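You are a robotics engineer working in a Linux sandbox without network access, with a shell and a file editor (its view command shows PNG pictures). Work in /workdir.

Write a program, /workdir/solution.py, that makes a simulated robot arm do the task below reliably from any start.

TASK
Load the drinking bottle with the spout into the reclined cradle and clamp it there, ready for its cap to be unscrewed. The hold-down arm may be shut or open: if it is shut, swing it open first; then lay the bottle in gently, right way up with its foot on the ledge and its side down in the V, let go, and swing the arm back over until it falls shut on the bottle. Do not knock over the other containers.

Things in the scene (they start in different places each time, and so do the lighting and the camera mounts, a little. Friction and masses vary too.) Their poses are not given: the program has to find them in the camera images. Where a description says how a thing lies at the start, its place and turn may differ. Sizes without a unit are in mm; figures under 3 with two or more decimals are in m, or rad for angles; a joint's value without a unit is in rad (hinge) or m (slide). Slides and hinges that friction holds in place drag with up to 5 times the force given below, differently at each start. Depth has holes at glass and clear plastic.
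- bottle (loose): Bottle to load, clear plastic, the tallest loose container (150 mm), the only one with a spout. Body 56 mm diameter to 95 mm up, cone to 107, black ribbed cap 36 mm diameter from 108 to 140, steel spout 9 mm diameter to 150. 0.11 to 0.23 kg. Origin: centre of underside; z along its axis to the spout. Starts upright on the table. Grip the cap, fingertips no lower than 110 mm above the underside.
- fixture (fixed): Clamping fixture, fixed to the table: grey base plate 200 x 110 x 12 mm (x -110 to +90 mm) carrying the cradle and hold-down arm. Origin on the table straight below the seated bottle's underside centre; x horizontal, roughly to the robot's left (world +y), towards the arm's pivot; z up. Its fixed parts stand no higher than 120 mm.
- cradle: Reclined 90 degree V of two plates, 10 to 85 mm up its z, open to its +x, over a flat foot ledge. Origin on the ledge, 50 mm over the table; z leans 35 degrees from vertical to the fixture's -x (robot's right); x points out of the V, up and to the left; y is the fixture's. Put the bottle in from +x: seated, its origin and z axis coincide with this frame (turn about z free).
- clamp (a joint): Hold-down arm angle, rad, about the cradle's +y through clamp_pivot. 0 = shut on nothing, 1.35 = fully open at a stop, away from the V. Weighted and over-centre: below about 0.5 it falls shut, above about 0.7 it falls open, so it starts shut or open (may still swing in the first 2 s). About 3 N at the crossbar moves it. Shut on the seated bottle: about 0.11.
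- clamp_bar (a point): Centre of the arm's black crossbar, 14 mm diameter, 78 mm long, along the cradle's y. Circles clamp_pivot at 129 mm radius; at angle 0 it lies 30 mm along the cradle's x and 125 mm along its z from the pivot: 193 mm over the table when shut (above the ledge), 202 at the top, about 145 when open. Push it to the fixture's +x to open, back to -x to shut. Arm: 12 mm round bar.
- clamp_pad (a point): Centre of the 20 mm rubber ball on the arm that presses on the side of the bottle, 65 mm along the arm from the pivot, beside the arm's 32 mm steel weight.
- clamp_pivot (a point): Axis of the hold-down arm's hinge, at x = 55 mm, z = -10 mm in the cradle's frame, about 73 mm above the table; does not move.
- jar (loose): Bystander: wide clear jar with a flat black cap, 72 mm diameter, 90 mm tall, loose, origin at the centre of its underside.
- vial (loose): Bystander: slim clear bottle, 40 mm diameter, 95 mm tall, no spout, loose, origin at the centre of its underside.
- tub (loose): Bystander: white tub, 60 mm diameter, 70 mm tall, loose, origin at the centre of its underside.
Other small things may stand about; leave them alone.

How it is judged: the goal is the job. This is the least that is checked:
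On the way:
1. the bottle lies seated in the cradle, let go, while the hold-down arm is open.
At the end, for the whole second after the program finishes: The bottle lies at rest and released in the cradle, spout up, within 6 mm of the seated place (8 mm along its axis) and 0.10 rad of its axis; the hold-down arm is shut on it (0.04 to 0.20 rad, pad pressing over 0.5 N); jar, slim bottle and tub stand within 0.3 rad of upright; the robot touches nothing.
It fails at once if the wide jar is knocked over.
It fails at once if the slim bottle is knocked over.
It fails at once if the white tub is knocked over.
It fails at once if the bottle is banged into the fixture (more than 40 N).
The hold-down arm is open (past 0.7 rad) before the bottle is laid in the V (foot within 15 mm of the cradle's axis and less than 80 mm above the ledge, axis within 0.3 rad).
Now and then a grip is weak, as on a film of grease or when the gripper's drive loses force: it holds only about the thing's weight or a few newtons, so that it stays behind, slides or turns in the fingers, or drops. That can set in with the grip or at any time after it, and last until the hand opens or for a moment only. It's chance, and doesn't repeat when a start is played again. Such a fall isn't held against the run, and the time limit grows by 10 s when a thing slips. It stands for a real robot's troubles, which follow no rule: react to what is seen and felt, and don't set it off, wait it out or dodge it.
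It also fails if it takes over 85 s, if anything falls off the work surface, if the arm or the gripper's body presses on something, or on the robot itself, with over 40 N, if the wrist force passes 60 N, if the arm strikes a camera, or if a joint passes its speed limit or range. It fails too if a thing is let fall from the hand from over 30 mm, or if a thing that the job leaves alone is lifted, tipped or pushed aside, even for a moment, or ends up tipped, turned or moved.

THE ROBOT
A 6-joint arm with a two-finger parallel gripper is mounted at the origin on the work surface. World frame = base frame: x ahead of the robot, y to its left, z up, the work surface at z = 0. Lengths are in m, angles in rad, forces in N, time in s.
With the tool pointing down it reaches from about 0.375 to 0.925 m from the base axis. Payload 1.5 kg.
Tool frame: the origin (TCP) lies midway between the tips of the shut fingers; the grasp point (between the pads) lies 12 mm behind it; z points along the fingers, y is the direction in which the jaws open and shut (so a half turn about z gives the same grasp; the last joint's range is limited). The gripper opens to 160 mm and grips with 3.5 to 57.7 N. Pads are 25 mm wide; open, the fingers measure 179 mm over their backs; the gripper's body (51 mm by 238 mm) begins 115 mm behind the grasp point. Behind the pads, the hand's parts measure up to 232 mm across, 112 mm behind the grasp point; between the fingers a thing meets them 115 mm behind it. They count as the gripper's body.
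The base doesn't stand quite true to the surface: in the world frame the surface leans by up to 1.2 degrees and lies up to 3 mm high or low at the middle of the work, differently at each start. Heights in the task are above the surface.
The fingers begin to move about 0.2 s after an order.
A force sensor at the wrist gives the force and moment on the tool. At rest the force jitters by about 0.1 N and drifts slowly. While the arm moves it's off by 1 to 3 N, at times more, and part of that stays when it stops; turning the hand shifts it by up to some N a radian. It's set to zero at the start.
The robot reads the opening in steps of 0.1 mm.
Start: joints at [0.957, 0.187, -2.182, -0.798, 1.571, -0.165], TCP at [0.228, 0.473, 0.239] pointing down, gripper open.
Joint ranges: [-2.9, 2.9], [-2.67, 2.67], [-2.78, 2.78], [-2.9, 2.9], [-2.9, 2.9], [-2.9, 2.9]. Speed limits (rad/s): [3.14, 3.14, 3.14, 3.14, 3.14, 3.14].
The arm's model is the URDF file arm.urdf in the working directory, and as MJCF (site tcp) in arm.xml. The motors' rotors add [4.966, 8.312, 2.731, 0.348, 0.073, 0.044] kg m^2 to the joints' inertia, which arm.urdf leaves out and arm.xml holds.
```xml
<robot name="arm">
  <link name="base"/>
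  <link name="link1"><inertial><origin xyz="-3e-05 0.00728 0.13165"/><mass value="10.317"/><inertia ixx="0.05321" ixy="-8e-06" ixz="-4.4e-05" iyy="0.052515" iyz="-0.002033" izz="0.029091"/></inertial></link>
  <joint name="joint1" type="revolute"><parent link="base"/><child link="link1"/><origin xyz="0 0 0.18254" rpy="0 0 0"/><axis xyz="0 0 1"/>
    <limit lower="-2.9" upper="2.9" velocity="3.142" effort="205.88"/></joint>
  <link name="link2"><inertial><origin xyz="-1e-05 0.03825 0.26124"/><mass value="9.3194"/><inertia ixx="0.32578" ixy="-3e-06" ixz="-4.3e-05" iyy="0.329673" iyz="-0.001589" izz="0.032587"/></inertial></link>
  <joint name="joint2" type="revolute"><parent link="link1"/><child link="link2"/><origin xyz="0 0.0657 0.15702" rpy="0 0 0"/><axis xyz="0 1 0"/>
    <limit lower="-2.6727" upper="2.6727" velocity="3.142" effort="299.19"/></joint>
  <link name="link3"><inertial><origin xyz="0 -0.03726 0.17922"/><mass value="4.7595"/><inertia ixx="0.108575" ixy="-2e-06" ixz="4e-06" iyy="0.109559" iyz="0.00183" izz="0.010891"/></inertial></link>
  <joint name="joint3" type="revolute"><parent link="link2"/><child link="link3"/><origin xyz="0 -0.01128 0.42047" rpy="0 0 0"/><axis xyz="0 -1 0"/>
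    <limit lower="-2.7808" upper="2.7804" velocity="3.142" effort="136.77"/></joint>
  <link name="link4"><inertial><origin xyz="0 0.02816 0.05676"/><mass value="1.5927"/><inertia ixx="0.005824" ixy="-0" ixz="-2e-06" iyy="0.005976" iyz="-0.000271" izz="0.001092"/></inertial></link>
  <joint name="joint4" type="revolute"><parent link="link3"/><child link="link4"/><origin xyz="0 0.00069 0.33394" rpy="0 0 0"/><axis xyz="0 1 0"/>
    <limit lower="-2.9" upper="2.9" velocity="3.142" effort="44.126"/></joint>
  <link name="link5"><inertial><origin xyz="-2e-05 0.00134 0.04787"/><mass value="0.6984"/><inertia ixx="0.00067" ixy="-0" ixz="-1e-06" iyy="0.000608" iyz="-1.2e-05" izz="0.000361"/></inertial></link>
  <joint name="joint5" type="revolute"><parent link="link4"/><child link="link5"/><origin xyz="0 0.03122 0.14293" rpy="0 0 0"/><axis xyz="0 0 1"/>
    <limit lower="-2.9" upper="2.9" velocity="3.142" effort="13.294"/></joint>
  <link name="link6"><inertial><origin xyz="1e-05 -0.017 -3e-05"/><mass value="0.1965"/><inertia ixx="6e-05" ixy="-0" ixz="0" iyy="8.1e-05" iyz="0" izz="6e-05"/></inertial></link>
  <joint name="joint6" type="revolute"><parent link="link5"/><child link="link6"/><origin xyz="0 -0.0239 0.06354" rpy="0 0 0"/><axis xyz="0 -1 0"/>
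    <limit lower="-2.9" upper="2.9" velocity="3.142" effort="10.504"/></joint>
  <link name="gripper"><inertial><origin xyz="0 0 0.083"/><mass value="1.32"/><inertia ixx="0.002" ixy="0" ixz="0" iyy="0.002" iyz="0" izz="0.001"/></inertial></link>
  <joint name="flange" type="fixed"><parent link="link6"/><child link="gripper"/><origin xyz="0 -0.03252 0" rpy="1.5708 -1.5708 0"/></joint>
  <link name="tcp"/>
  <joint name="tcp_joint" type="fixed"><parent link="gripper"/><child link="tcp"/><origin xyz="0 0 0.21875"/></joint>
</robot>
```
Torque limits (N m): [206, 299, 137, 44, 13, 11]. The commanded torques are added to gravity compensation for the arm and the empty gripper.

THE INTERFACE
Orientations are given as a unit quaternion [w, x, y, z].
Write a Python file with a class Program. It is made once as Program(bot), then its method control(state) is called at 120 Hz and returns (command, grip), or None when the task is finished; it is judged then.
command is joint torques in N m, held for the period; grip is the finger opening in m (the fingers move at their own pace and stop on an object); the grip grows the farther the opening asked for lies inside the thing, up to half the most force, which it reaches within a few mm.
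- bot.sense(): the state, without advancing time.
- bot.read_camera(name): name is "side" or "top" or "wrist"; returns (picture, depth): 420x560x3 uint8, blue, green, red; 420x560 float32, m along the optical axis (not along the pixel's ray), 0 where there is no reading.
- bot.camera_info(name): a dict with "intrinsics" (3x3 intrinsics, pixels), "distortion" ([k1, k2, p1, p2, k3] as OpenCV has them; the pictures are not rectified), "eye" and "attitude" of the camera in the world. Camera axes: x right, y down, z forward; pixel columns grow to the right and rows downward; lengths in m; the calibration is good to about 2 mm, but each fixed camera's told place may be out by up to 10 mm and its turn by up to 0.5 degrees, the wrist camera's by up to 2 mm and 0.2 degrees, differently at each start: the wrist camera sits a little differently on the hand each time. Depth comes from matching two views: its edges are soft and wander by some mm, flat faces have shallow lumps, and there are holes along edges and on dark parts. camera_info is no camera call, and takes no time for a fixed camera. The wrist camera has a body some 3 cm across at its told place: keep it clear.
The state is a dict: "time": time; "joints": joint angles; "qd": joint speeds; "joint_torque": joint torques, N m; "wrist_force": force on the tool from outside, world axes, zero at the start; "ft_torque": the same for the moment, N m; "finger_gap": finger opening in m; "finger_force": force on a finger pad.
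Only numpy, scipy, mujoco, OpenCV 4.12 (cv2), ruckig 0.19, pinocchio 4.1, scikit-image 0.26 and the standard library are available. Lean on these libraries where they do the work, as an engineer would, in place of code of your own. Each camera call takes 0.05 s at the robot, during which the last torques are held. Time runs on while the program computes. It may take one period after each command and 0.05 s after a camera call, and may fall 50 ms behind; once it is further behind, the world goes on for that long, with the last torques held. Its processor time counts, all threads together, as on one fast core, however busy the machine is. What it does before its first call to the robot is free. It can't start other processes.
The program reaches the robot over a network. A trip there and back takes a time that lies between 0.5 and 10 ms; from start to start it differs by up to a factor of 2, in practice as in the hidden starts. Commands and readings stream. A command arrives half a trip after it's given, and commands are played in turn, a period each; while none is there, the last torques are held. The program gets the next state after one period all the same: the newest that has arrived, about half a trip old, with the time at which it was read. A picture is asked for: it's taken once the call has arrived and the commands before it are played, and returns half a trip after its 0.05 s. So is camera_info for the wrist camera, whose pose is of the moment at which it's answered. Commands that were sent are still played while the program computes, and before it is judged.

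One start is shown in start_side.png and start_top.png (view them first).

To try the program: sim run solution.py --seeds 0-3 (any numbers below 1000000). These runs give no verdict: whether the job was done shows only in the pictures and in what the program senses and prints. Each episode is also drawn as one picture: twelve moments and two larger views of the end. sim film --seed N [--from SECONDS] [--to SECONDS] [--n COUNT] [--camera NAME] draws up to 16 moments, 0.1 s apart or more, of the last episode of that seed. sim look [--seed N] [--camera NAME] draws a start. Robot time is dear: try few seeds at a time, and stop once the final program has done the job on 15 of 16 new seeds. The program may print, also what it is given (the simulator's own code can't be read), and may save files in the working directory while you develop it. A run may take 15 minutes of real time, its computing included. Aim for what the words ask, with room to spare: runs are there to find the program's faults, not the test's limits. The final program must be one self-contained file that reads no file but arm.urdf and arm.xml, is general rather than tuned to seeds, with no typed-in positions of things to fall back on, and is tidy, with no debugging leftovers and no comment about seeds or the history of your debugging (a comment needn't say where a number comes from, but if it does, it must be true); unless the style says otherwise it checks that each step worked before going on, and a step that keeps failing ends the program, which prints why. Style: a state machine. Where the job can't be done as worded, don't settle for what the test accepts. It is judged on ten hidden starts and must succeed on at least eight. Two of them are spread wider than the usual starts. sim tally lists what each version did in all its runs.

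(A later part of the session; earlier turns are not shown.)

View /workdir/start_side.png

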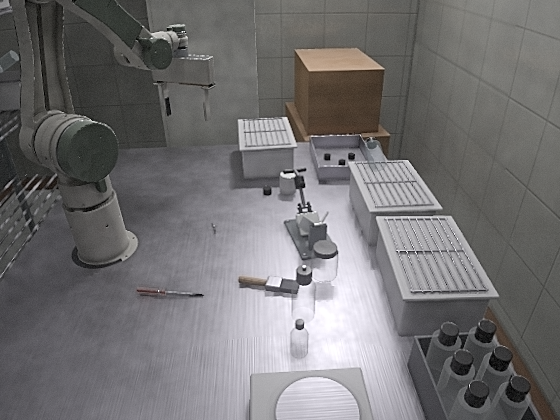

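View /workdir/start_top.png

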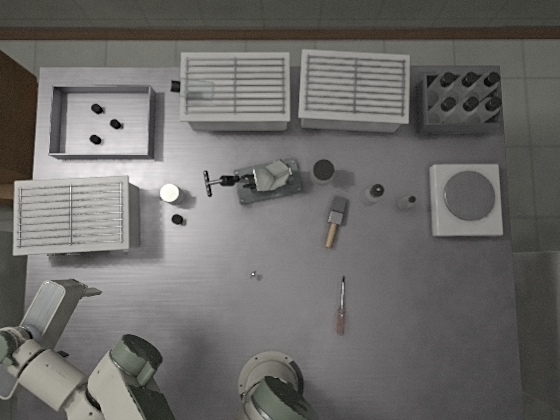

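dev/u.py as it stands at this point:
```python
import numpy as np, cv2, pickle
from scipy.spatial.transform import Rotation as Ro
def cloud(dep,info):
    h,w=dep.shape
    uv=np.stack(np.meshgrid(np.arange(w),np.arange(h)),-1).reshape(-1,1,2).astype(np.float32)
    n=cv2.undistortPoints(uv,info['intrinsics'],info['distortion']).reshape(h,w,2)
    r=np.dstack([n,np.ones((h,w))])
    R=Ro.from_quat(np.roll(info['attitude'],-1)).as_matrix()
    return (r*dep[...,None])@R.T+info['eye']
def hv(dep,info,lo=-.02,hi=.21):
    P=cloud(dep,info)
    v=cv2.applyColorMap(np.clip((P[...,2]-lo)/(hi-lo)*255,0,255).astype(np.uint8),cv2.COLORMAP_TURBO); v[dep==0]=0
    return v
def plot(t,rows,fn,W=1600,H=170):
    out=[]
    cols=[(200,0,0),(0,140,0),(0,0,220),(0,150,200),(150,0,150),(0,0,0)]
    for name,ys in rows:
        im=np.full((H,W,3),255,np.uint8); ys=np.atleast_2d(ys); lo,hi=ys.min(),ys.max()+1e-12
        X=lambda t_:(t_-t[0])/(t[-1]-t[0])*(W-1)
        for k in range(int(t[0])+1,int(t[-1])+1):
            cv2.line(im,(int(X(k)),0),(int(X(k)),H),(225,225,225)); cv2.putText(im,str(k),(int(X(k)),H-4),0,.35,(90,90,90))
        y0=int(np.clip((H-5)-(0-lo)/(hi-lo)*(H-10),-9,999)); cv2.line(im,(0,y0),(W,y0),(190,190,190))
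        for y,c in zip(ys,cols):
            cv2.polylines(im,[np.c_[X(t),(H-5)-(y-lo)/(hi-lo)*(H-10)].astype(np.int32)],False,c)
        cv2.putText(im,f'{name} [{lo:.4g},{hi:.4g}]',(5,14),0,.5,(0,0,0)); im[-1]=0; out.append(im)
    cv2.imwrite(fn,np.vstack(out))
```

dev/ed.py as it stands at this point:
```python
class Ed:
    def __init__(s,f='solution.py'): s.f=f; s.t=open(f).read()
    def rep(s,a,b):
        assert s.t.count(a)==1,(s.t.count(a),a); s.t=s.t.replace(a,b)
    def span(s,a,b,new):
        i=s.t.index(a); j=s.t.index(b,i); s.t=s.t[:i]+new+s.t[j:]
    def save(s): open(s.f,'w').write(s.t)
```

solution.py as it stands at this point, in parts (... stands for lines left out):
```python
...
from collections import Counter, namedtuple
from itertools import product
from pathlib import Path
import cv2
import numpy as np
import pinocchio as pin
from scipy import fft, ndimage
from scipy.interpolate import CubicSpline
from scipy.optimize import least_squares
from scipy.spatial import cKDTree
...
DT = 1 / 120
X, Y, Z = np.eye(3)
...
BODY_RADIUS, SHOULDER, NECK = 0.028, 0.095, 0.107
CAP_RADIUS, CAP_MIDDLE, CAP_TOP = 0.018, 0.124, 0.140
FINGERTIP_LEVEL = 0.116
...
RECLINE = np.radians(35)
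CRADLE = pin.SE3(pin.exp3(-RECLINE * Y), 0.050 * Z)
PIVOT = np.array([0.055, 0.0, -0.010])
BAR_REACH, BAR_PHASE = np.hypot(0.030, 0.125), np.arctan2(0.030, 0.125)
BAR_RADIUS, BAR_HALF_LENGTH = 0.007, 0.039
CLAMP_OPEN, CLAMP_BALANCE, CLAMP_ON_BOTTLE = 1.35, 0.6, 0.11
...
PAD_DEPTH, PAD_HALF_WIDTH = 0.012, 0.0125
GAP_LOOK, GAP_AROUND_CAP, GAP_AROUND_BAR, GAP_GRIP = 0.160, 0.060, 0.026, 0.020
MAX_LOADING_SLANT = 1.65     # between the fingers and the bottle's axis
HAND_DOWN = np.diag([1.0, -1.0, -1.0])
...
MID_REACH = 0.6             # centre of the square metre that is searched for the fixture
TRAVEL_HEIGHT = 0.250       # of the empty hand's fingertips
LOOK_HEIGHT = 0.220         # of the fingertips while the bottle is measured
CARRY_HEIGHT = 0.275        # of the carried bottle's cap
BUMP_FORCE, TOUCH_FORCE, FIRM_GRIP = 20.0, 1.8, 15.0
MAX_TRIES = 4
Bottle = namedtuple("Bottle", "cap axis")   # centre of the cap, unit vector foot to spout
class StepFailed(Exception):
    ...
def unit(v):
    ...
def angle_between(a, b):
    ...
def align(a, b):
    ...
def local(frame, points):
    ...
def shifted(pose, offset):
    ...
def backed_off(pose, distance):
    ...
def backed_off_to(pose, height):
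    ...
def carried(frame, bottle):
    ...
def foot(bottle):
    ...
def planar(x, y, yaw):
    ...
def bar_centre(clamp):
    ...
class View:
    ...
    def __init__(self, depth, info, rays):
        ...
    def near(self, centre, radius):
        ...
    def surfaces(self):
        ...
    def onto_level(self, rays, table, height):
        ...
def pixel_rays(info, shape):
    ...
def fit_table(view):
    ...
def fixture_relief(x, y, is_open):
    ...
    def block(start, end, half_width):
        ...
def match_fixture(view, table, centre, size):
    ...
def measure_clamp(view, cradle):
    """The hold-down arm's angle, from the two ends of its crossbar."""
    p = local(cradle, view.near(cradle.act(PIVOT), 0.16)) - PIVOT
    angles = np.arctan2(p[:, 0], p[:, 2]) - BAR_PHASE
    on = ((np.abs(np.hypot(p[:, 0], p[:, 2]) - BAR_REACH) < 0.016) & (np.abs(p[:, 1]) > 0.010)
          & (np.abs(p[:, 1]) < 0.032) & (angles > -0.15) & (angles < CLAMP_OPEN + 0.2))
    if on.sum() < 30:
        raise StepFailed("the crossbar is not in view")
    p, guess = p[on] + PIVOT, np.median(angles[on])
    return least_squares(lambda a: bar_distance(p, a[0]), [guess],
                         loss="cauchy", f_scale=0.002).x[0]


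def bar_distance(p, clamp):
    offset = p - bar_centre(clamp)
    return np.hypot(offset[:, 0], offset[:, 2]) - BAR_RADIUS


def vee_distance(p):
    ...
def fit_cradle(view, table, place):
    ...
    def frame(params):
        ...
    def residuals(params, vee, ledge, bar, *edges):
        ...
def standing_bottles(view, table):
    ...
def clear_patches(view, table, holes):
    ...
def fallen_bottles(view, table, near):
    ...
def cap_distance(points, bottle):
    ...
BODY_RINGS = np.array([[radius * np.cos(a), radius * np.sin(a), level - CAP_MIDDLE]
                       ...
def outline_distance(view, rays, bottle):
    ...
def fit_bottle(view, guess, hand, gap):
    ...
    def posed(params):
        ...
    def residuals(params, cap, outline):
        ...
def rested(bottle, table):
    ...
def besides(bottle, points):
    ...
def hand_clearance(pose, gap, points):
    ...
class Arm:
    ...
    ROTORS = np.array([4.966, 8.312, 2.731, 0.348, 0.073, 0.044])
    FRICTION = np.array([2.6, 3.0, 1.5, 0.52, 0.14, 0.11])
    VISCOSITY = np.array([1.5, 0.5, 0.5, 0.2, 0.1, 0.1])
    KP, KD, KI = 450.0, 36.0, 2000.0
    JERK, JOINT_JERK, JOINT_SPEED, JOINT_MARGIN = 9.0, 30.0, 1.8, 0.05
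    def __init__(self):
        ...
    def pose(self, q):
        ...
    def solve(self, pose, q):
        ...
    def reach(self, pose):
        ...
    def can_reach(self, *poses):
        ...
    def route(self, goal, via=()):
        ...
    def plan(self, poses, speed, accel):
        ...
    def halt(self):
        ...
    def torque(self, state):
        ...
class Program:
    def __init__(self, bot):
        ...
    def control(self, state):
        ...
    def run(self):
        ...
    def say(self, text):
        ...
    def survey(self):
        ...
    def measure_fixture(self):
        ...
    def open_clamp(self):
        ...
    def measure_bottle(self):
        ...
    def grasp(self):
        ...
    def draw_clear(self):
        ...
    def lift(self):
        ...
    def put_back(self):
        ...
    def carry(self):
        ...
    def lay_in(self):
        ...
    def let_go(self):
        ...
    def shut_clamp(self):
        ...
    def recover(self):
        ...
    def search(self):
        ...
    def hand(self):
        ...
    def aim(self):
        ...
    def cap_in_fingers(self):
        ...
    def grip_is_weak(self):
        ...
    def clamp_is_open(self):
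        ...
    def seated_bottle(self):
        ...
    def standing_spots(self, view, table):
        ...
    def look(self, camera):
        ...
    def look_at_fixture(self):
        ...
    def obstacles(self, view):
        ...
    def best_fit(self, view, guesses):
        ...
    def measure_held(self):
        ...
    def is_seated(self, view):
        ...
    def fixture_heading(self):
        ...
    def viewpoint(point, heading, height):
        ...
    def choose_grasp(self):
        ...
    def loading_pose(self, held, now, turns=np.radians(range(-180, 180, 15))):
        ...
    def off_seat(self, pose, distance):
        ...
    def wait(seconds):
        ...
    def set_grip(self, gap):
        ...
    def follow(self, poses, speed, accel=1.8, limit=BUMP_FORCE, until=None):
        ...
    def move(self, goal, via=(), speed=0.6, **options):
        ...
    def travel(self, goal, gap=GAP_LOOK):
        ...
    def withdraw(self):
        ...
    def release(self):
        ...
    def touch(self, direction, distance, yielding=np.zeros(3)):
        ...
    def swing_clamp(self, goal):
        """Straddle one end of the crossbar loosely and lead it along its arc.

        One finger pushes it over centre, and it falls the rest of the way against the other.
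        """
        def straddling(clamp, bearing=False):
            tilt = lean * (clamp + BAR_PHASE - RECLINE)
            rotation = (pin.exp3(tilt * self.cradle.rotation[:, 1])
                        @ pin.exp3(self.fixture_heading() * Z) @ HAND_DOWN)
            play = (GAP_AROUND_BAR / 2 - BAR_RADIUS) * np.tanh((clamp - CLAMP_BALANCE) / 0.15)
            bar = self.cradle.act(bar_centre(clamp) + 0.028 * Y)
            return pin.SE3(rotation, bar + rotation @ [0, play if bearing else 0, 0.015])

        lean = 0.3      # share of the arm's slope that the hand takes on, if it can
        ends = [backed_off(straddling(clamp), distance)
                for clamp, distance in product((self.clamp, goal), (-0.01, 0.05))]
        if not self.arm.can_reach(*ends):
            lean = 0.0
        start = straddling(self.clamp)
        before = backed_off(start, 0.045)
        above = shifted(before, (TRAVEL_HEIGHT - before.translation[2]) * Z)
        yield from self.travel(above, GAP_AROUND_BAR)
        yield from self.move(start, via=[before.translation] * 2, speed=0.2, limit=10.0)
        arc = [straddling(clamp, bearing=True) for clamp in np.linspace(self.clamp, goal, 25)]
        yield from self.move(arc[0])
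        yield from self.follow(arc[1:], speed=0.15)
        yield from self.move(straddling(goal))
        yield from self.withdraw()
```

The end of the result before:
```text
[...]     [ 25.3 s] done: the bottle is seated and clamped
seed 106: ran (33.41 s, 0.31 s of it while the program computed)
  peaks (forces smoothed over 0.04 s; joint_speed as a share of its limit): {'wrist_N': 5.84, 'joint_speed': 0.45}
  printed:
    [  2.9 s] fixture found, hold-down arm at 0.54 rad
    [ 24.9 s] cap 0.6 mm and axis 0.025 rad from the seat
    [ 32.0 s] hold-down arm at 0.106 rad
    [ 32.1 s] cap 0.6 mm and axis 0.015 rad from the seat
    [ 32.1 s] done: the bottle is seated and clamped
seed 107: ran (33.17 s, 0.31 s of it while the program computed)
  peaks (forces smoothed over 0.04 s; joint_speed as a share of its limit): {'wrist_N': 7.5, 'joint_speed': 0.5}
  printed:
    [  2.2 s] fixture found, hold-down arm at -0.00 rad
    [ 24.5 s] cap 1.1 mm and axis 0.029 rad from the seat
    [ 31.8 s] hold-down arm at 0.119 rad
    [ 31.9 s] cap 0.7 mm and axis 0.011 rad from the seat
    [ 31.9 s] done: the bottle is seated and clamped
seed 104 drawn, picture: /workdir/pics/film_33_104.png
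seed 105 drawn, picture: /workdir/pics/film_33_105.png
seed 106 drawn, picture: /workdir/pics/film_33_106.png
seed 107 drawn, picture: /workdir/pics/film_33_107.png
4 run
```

```bash
cd /workdir; sim run solution.py --seeds 108-111; sim run solution.py --seeds 112-115; python3 - <<'E'
import cv2,glob,numpy as np
for k,n in ((100,'m.png'),(108,'m2.png')):
    ims=[]
    for s in range(k,k+8):
        f=cv2.imread(glob.glob(f'pics/film_*_{s}.png')[0])
        ab=np.vstack([cv2.resize(t[70:215,100:245],(225,225),interpolation=cv2.INTER_CUBIC) for t in (f[:225,:300],f[450:675,900:])])
        im=np.hstack([ab,f[675:,100:500],f[675:,700:1100]]); cv2.putText(im,str(s),(230,25),0,.8,(0,255,255),2); ims.append(im)
    cv2.imwrite(n,np.vstack([np.hstack(ims[i:i+2]) for i in range(0,8,2)]))
E
```

View /workdir/m.png

View /workdir/m2.png

```text
seed 108: ran (25.87 s, 0.32 s of it while the program computed)
  peaks (forces smoothed over 0.04 s; joint_speed as a share of its limit): {'wrist_N': 5.25, 'joint_speed': 0.41}
  printed:
    [  2.4 s] fixture found, hold-down arm at 1.36 rad
    [ 17.6 s] cap 1.8 mm and axis 0.035 rad from the seat
    [ 24.4 s] hold-down arm at 0.102 rad
    [ 24.6 s] cap 1.8 mm and axis 0.027 rad from the seat
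    [ 24.6 s] done: the bottle is seated and clamped
seed 109: ran (33.32 s, 0.33 s of it while the program computed)
  peaks (forces smoothed over 0.04 s; joint_speed as a share of its limit): {'wrist_N': 6.93, 'joint_speed': 0.36}
  printed:
    [  1.9 s] fixture found, hold-down arm at -0.01 rad
    [ 24.9 s] cap 0.2 mm and axis 0.026 rad from the seat
    [ 31.9 s] hold-down arm at 0.113 rad
    [ 32.0 s] cap 0.5 mm and axis 0.033 rad from the seat
    [ 32.0 s] done: the bottle is seated and clamped
seed 110: ran (25.63 s, 0.32 s of it while the program computed)
  peaks (forces smoothed over 0.04 s; joint_speed as a share of its limit): {'wrist_N': 6.33, 'joint_speed': 0.38}
  printed:
    [  2.6 s] fixture found, hold-down arm at 1.35 rad
    [ 17.3 s] cap 0.5 mm and axis 0.023 rad from the seat
    [ 24.2 s] hold-down arm at 0.106 rad
    [ 24.3 s] cap 0.4 mm and axis 0.022 rad from the seat
    [ 24.3 s] done: the bottle is seated and clamped
seed 111: ran (30.82 s, 0.33 s of it while the program computed)
  peaks (forces smoothed over 0.04 s; joint_speed as a share of its limit): {'wrist_N': 32.43, 'joint_speed': 0.42}
  printed:
    [  2.6 s] fixture found, hold-down arm at 1.35 rad
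    [ 17.6 s] cap 0.7 mm and axis 0.031 rad from the seat
    [ 19.5 s] shut_clamp failed: the hand met something in its way
    [ 22.5 s] cap 0.9 mm and axis 0.036 rad from the seat
    [ 29.4 s] hold-down arm at 0.101 rad
    [ 29.5 s] cap 1.0 mm and axis 0.024 rad from the seat
    [ 29.5 s] done: the bottle is seated and clamped
seed 108 drawn, picture: /workdir/pics/film_37_108.png
seed 109 drawn, picture: /workdir/pics/film_37_109.png
seed 110 drawn, picture: /workdir/pics/film_37_110.png
seed 111 drawn, picture: /workdir/pics/film_37_111.png
4 run
seed 112: ran (28.77 s, 0.35 s of it while the program computed)
  peaks (forces smoothed over 0.04 s; joint_speed as a share of its limit): {'wrist_N': 7.56, 'joint_speed': 0.57}
  printed:
    [  1.9 s] fixture found, hold-down arm at 1.35 rad
    [ 20.1 s] cap 0.4 mm and axis 0.027 rad from the seat
    [ 27.4 s] hold-down arm at 0.104 rad
    [ 27.5 s] cap 0.6 mm and axis 0.020 rad from the seat
    [ 27.5 s] done: the bottle is seated and clamped
seed 113: ran (25.87 s, 0.3 s of it while the program computed)
  peaks (forces smoothed over 0.04 s; joint_speed as a share of its limit): {'wrist_N': 8.82, 'joint_speed': 0.44}
  printed:
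    [  2.5 s] fixture found, hold-down arm at 1.35 rad
    [ 17.4 s] cap 0.8 mm and axis 0.020 rad from the seat
    [ 24.4 s] hold-down arm at 0.111 rad
    [ 24.6 s] cap 0.6 mm and axis 0.004 rad from the seat
    [ 24.6 s] done: the bottle is seated and clamped
seed 114: ran (26.24 s, 0.32 s of it while the program computed)
  peaks (forces smoothed over 0.04 s; joint_speed as a share of its limit): {'wrist_N': 8.64, 'joint_speed': 0.54}
  printed:
    [  2.6 s] fixture found, hold-down arm at 1.35 rad
    [ 17.5 s] cap 0.4 mm and axis 0.030 rad from the seat
    [ 24.8 s] hold-down arm at 0.107 rad
    [ 24.9 s] cap 0.7 mm and axis 0.024 rad from the seat
    [ 24.9 s] done: the bottle is seated and clamped
seed 115: ran (25.72 s, 0.3 s of it while the program computed)
  peaks (forces smoothed over 0.04 s; joint_speed as a share of its limit): {'wrist_N': 8.85, 'joint_speed': 0.44}
  printed:
    [  2.2 s] fixture found, hold-down arm at 1.25 rad
    [ 17.2 s] cap 0.8 mm and axis 0.029 rad from the seat
    [ 24.3 s] hold-down arm at 0.118 rad
    [ 24.4 s] cap 0.8 mm and axis 0.032 rad from the seat
    [ 24.4 s] done: the bottle is seated and clamped
seed 112 drawn, picture: /workdir/pics/film_41_112.png
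seed 113 drawn, picture: /workdir/pics/film_41_113.png
seed 114 drawn, picture: /workdir/pics/film_41_114.png
seed 115 drawn, picture: /workdir/pics/film_41_115.png
4 run
```

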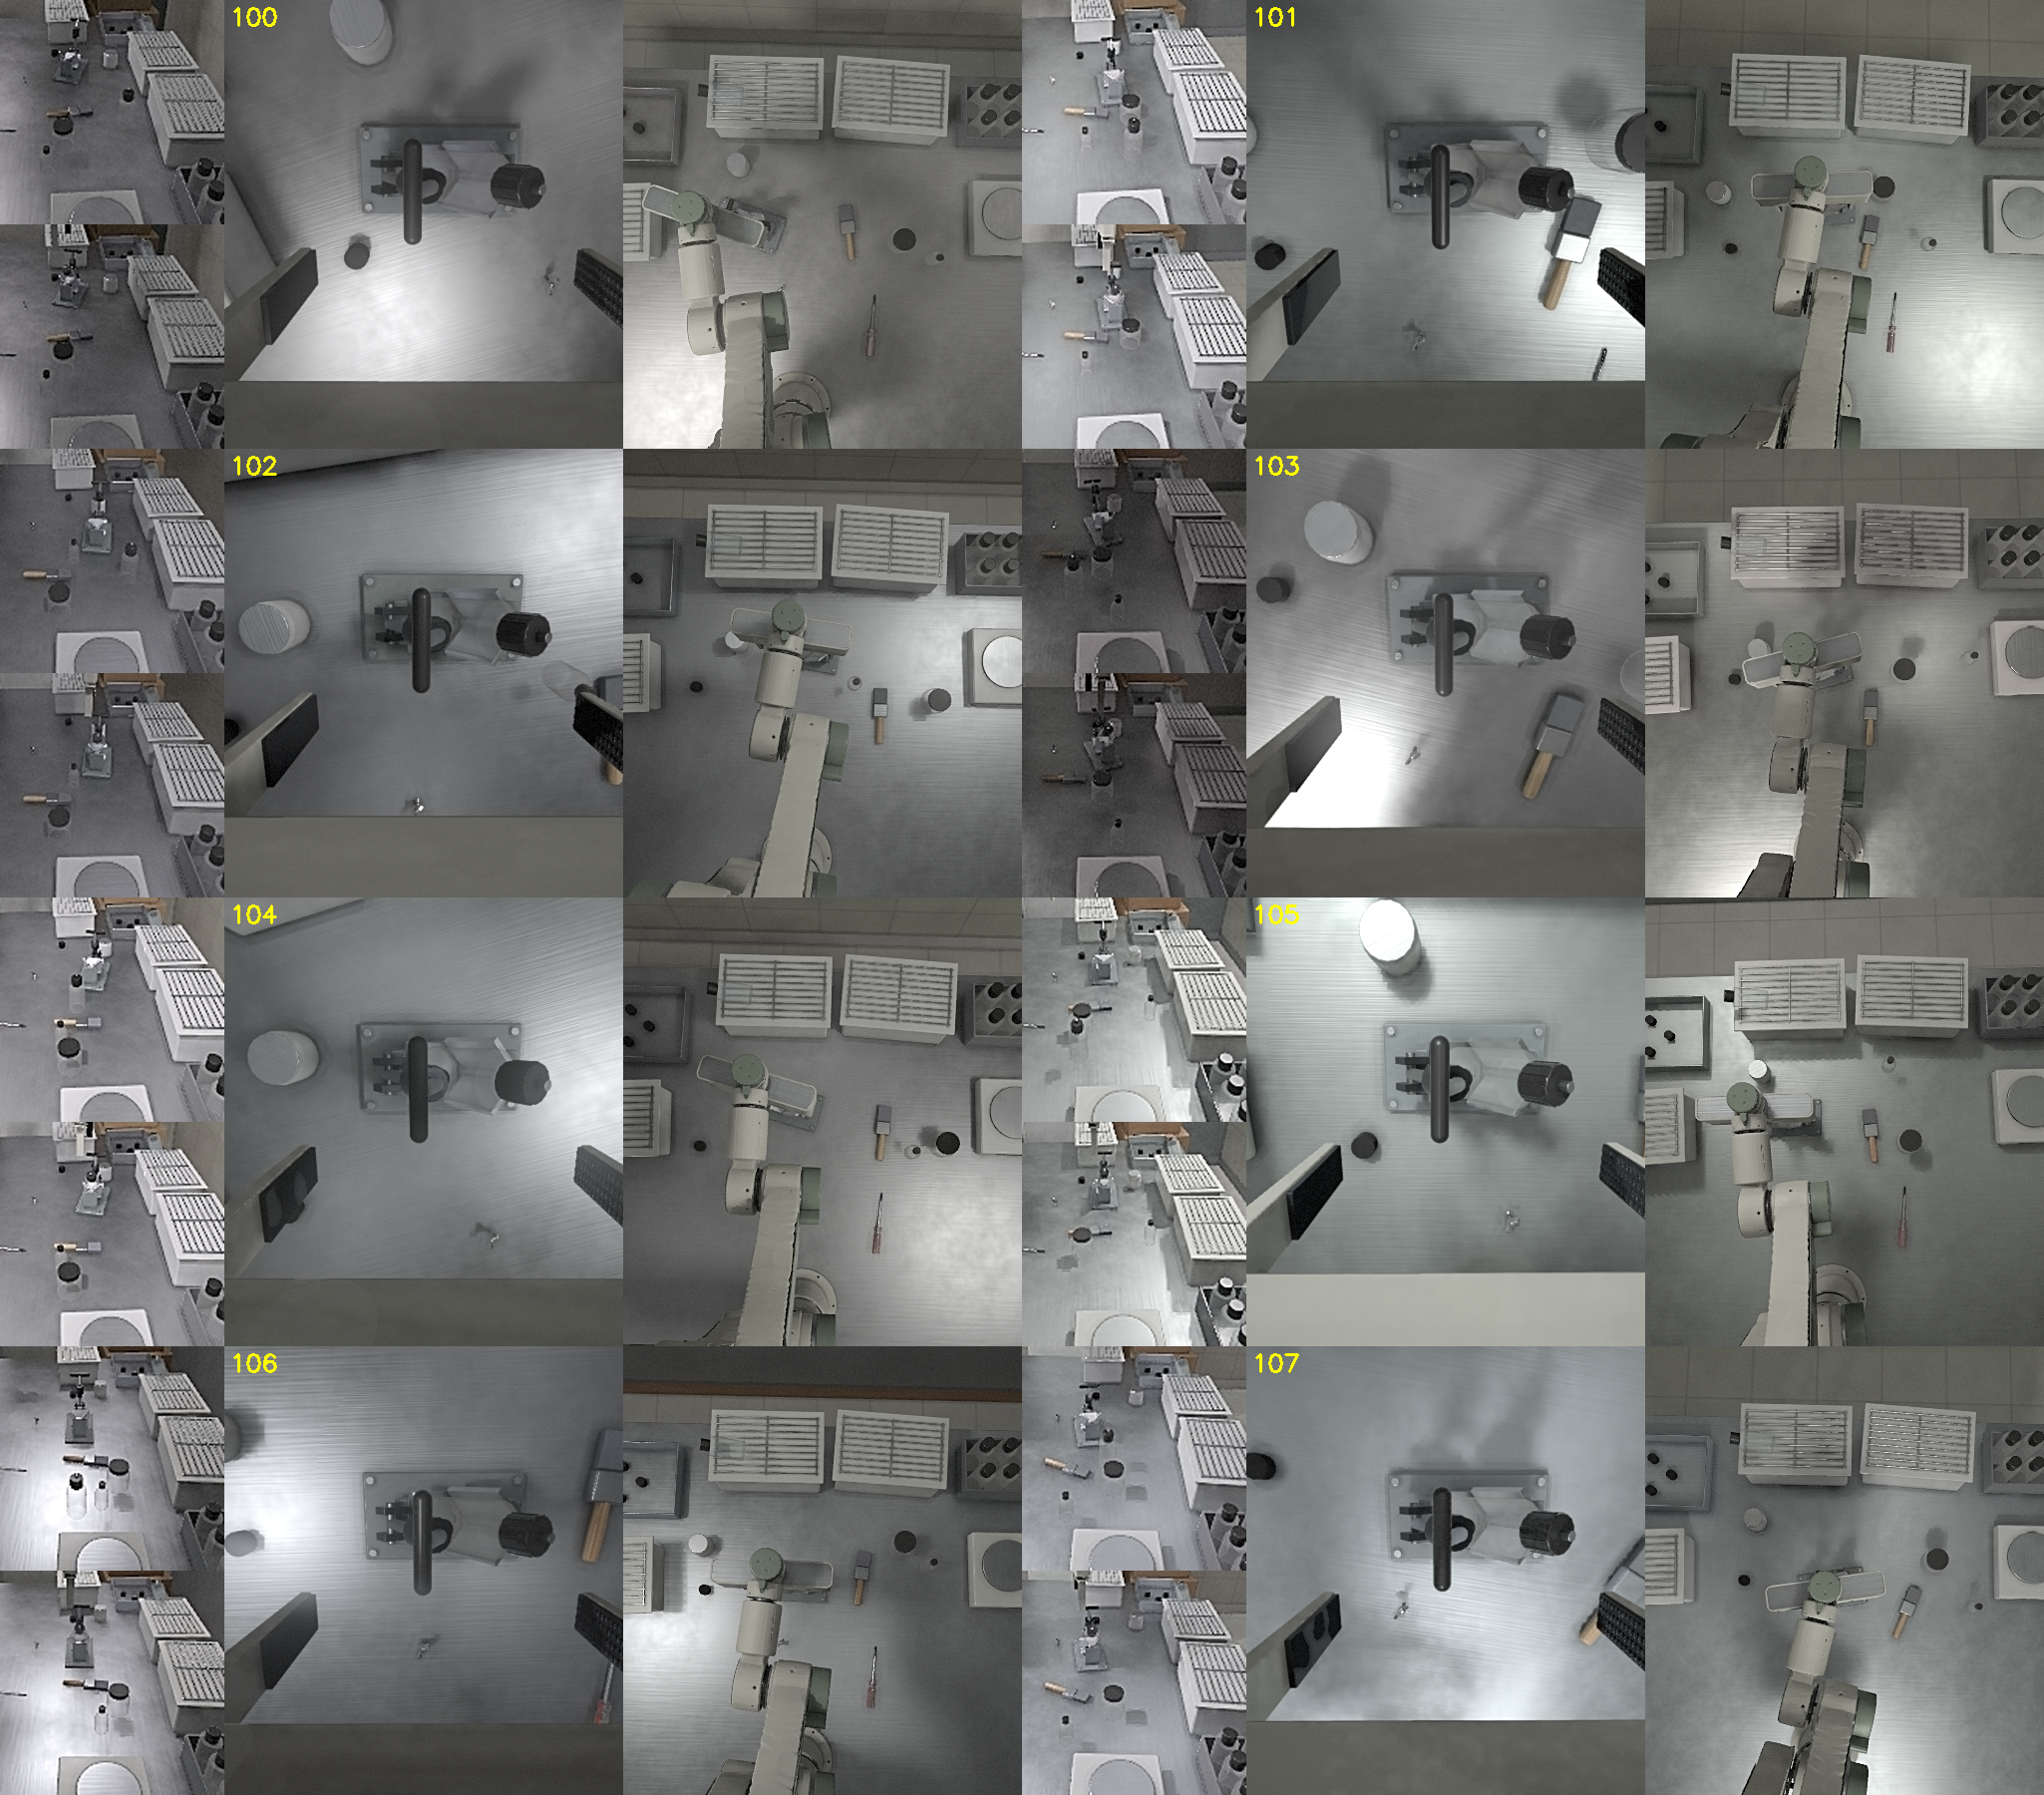

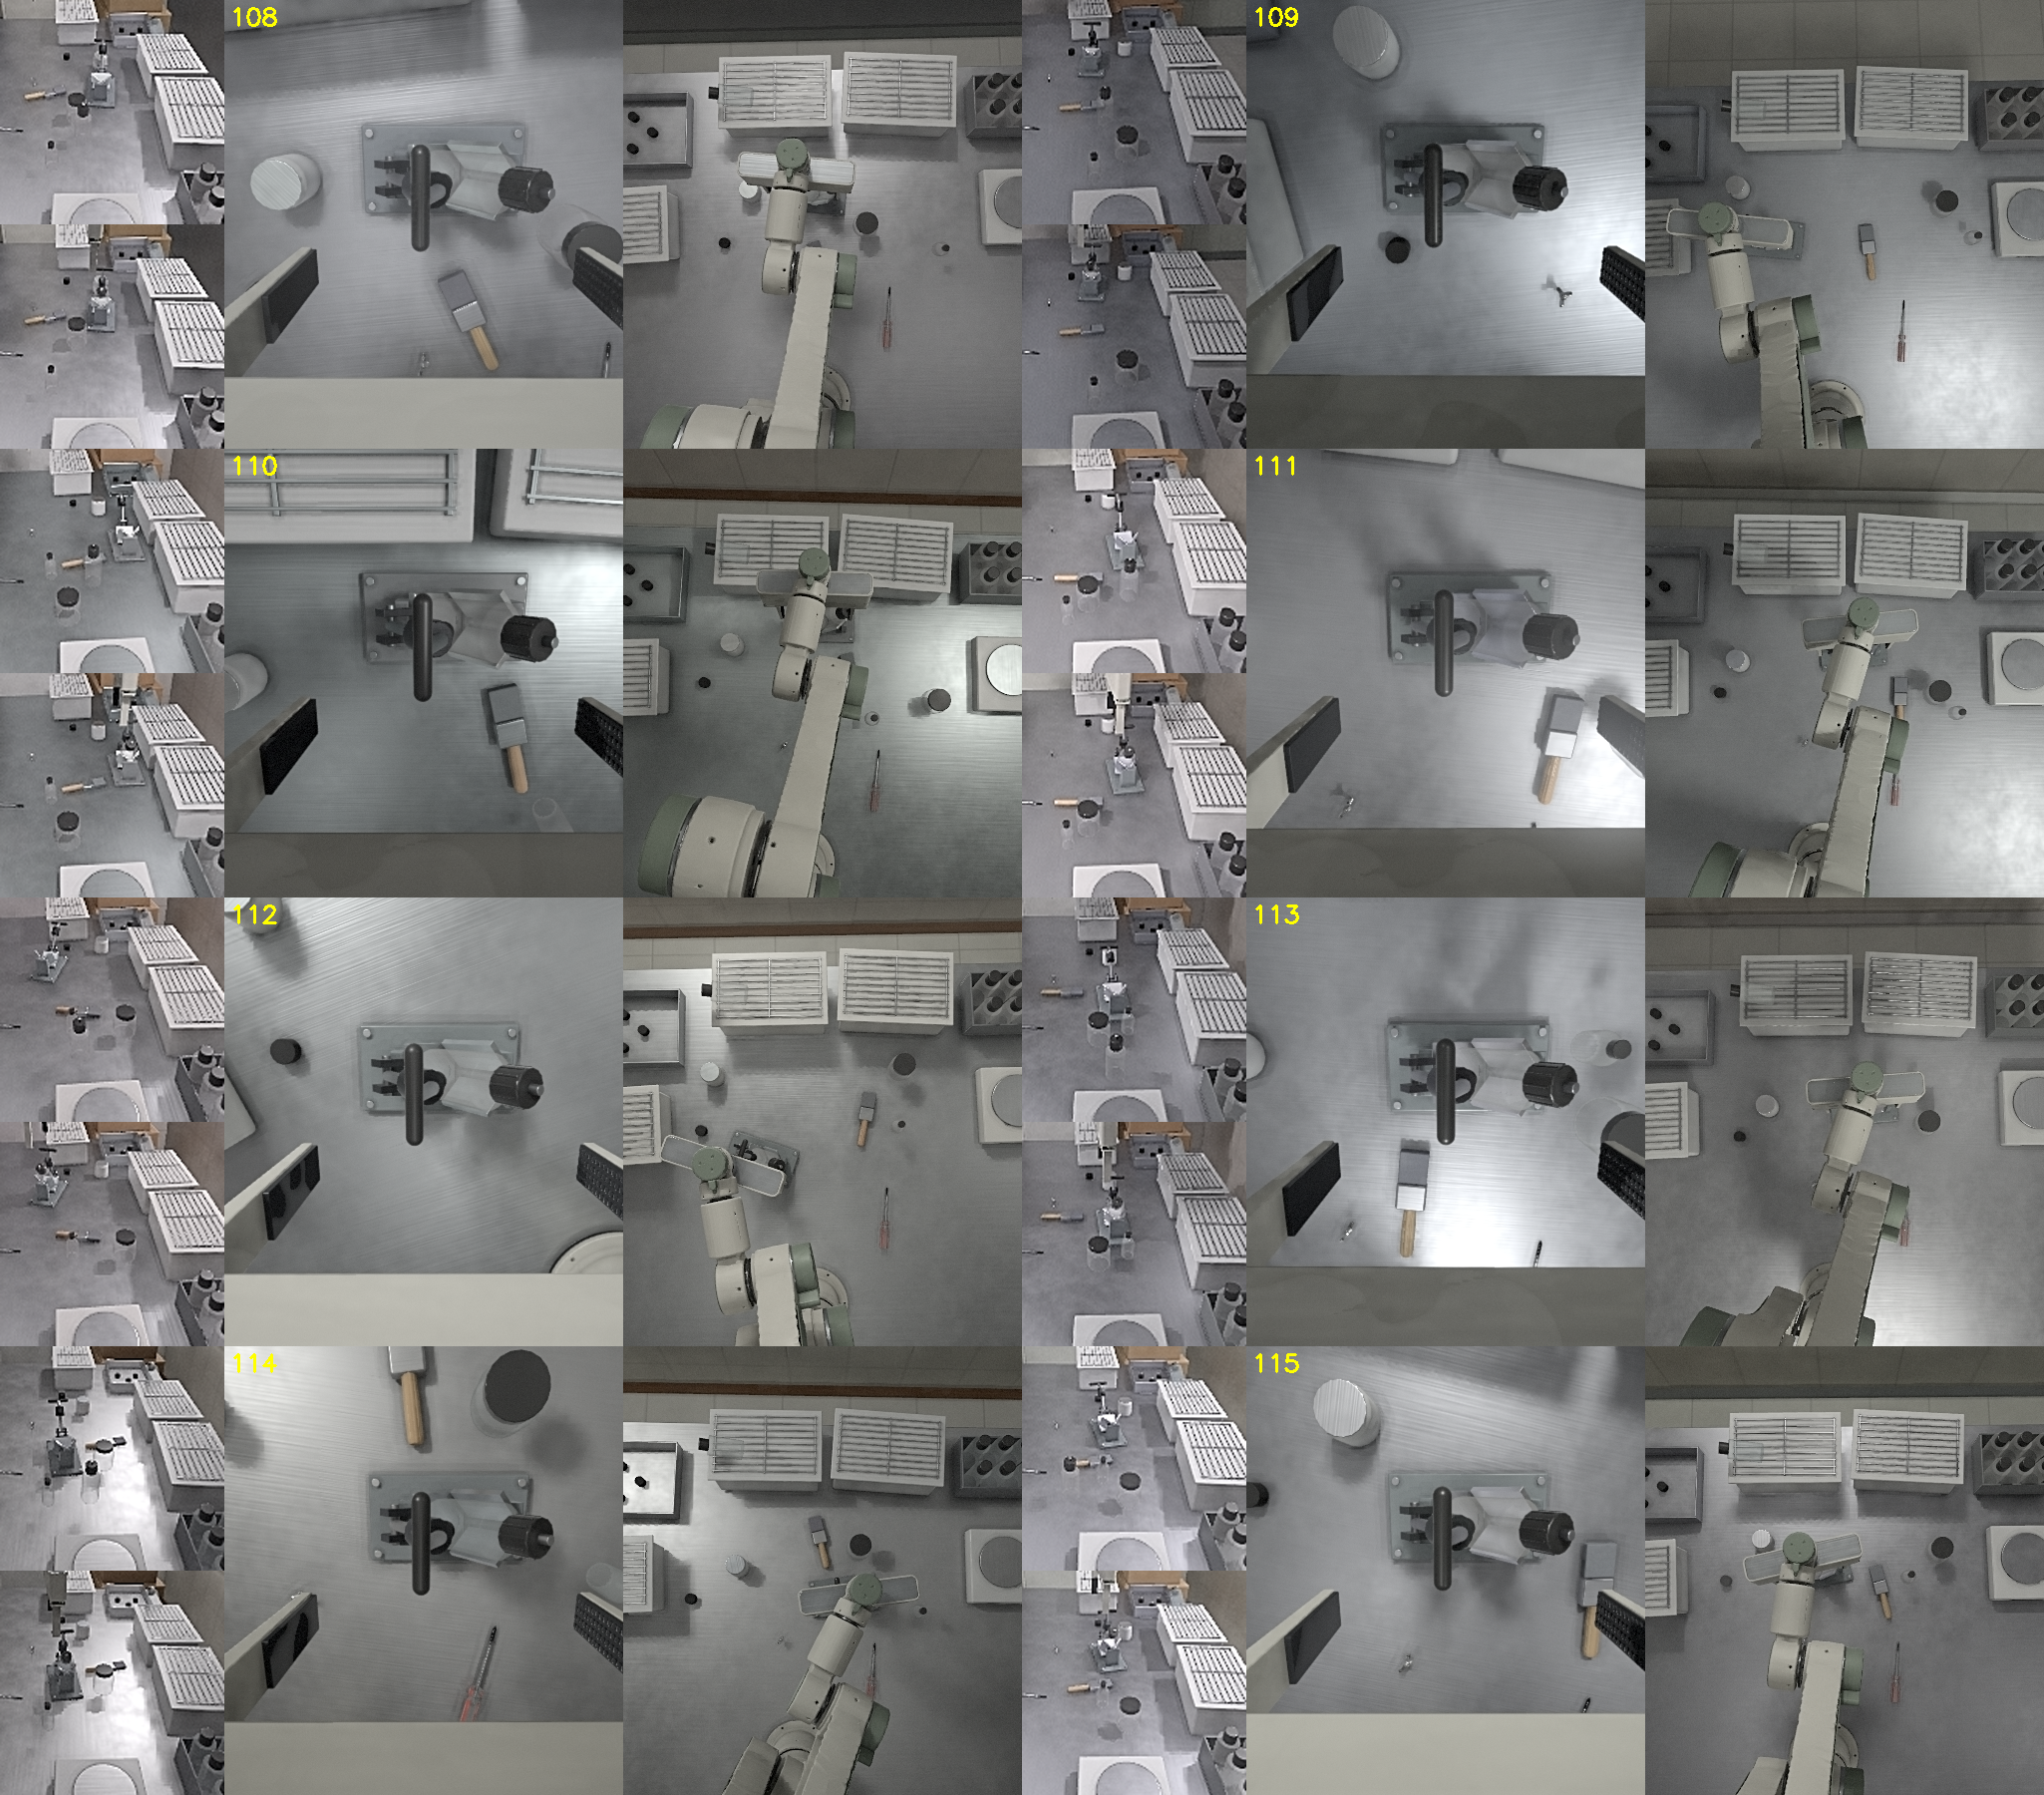

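```bash
cd /workdir; p=$(sim film --seed 111 --from 18.9 --to 19.9 --n 11 --camera wrist | grep -o '/workdir.*png'); q=$(sim film --seed 111 --from 24.0 --to 24.7 --n 8 --camera wrist | grep -o '/workdir.*png'); cp $p m.png; cp $q m2.png; python3 - <<'E'
import sys,glob; sys.path[:0]=['dev','.']
from u import *
from solution import *
for f in sorted(glob.glob('dev/r_*.pkl')):
    sh,L,fits,cr=pickle.load(open(f,'rb')); C=pin.SE3(cr); s=sh[-2]
    if s[0]!='wrist' or s[4]<.15: continue
    v=View(s[1][1],s[2],pixel_rays(s[2],(420,560))); a=measure_clamp(v,C)
    p=local(C,v.surfaces()); p=p[(abs(bar_distance(p,a))<.005)&(abs(p[:,1])<.05)]
    r=least_squares(lambda d:bar_distance(p[abs(p[:,1])>.01]-[d[0],0,d[1]],a),[0,0],loss='cauchy',f_scale=.002).x
    k=(L[:,0]>s[5]+1)&(L[:,0]<s[5]+2.4)
    print(f,round(a,3),'bar offset',(1000*r).round(1),'ends',(1000*np.percentile(p[:,1],[1,99])).round(1),'max joint err',(1000*abs(L[k,1:7]).max(0)).round(1))
E
```

View /workdir/m.png

View /workdir/m2.png

```text
dev/r_0455.pkl 1.353 bar offset [-0.6  0.3] ends [-29.6  34.5] max joint err [1.1 0.8 1.3 1.2 1.9 2.2]
dev/r_1537.pkl 1.353 bar offset [-0.2  0.1] ends [-35.2  32.9] max joint err [1.2 0.7 1.2 1.2 2.1 2.1]
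dev/r_3050.pkl 1.353 bar offset [-1.8  0.1] ends [-35.6  32.2] max joint err [1.2 0.8 1.4 1.3 1.9 2.2]
dev/r_3496.pkl 1.352 bar offset [-0.5  0.2] ends [-34.1  32.9] max joint err [1.3 0.8 1.3 1.2 1.7 2.2]
dev/r_4780.pkl 1.353 bar offset [-0.7  0.3] ends [-34.6  32.3] max joint err [1.3 0.6 1.1 1.4 1.  2.1]
dev/r_5421.pkl 1.348 bar offset [-0.2  0.3] ends [-35.3  31.4] max joint err [1.3 0.7 1.3 1.2 1.8 2.2]
dev/r_5900.pkl 1.349 bar offset [ 0.5 -0. ] ends [-34.3  33.1] max joint err [1.3 0.8 1.3 1.2 2.  2.2]
dev/r_6045.pkl 1.353 bar offset [-0.2  0.2] ends [-33.4  33.1] max joint err [1.3 0.7 1.1 2.1 0.9 2.1]
dev/r_6768.pkl 1.356 bar offset [-1.4  0.3] ends [-34.5  33.8] max joint err [1.1 0.6 1.1 1.2 1.8 1.9]
dev/r_7781.pkl 1.354 bar offset [-1.7  0.2] ends [-37.6  31.2] max joint err [1.3 0.6 0.5 0.4 1.2 2.1]
dev/r_7903.pkl 1.348 bar offset [-1.6  0.2] ends [-34.6  33.3] max joint err [1.2 0.8 1.3 1.2 1.9 2.1]
```

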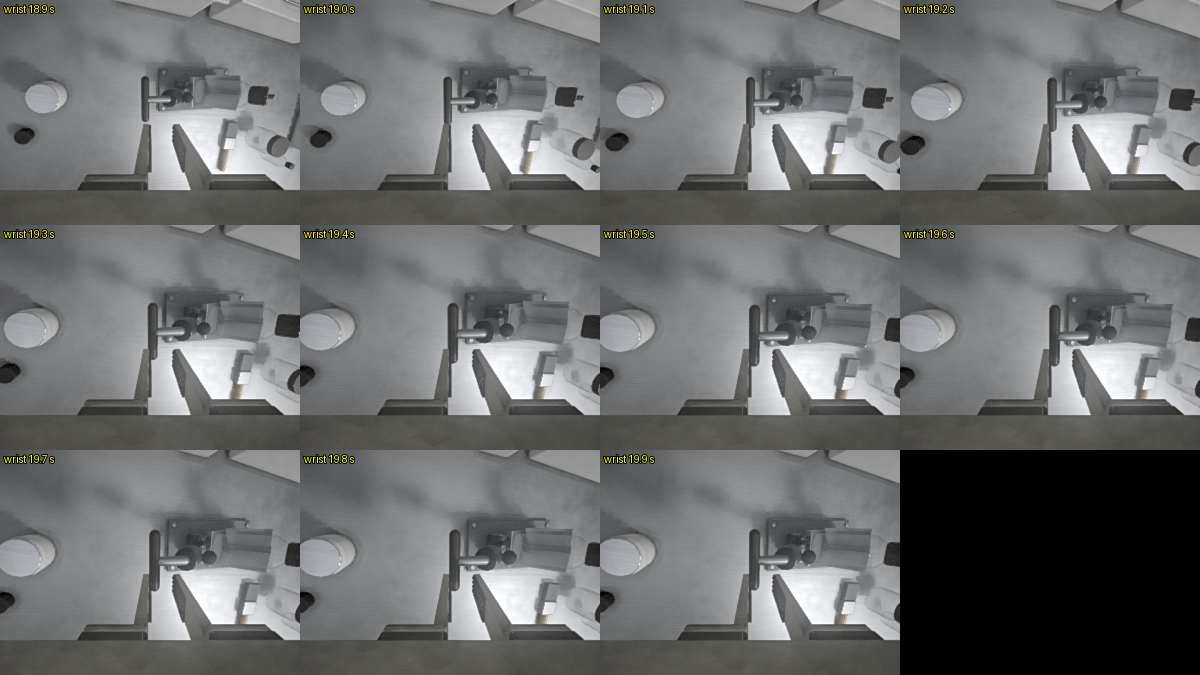

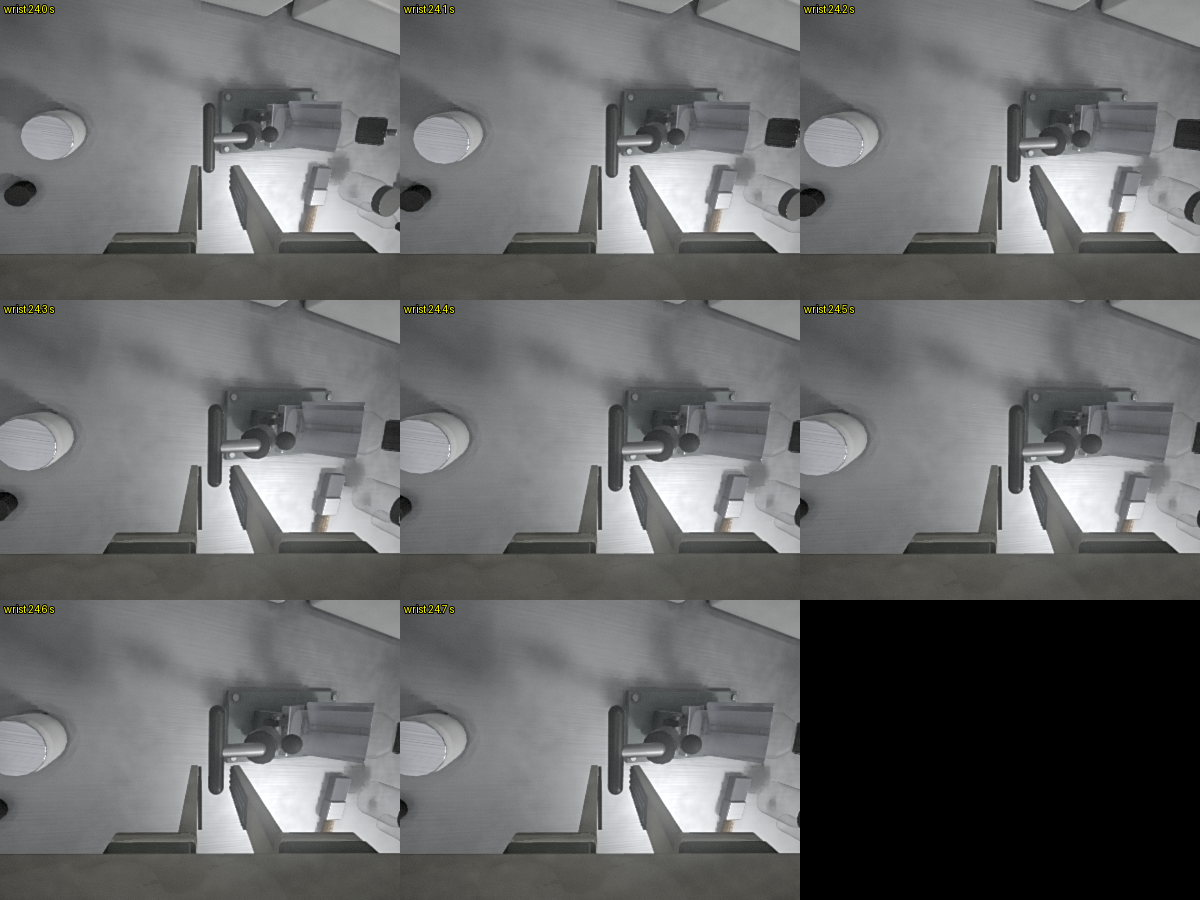

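```bash
cd /workdir; cp solution.py dev/old.py; PYTHONPATH=dev python3 - <<'E'
from ed import Ed
e=Ed()
e.span('    p = local(cradle, view.near(cradle.act(PIVOT), 0.16))','def bar_distance','''    surface = local(cradle, view.near(cradle.act(PIVOT), 0.16))
    sight = surface - local(cradle, view.camera.translation)
    # The fit starts behind the surface that is seen, as a bar in front of it would fit too.
    p = surface + BAR_RADIUS * sight / np.linalg.norm(sight, axis=1)[:, None] - PIVOT
    angles = np.arctan2(p[:, 0], p[:, 2]) - BAR_PHASE
    on = ((np.abs(np.hypot(p[:, 0], p[:, 2]) - BAR_REACH) < 0.016) & (np.abs(p[:, 1]) > 0.010)
          & (np.abs(p[:, 1]) < 0.032) & (angles > -0.15) & (angles < CLAMP_OPEN + 0.2))
    if on.sum() < 30:
        raise StepFailed("the crossbar is not in view")
    guess = np.median(angles[on])
    return least_squares(lambda a: bar_distance(surface[on], a[0]), [guess], loss="cauchy",
                         f_scale=0.002, bounds=(guess - 0.03, guess + 0.03)).x[0]


''')
e.rep('via=[before.translation] * 2, speed=0.2, limit=10.0','via=[before.translation] * 2, speed=0.15, limit=6.0')
e.save()
E
python3 - <<'E'
import sys,glob; sys.path[:0]=['dev','.']
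from u import *
from solution import *
import old
rng=np.random.default_rng(0); R=[]
for f in sorted(glob.glob('dev/[rk]*_*.pkl')):
    sh,L,fits,cr=pickle.load(open(f,'rb')); C=pin.SE3(cr); rays=pixel_rays(sh[1][2],(420,560))
    for s in sh:
        if s[0]!='wrist' or s[4]<.15 or abs(s[2]['eye'][2]-.449)>.005: continue
        v=View(s[1][1],s[2],rays)
        for k in range(6):
            c=shifted(C,rng.normal(0,.0007,3)); R.append((old.measure_clamp(v,c),measure_clamp(v,c)))
R=np.array(R)
for lo,hi in ((-.1,.05),(.05,.3),(.3,1.1),(1.1,1.6)):
    r=R[(R[:,1]>lo)&(R[:,1]<hi)]; print(len(r),'old',r[:,0].min().round(3),r[:,0].max().round(3),'new',r[:,1].min().round(3),r[:,1].max().round(3),'differ',(abs(r[:,0]-r[:,1])>.03).sum())
E
```

```text
24 old -0.015 0.009 new -0.015 0.009 differ 0
66 old 0.088 0.126 new 0.089 0.126 differ 0
30 old 0.649 0.745 new 0.649 0.745 differ 0
282 old 1.239 1.366 new 1.336 1.366 differ 10
```

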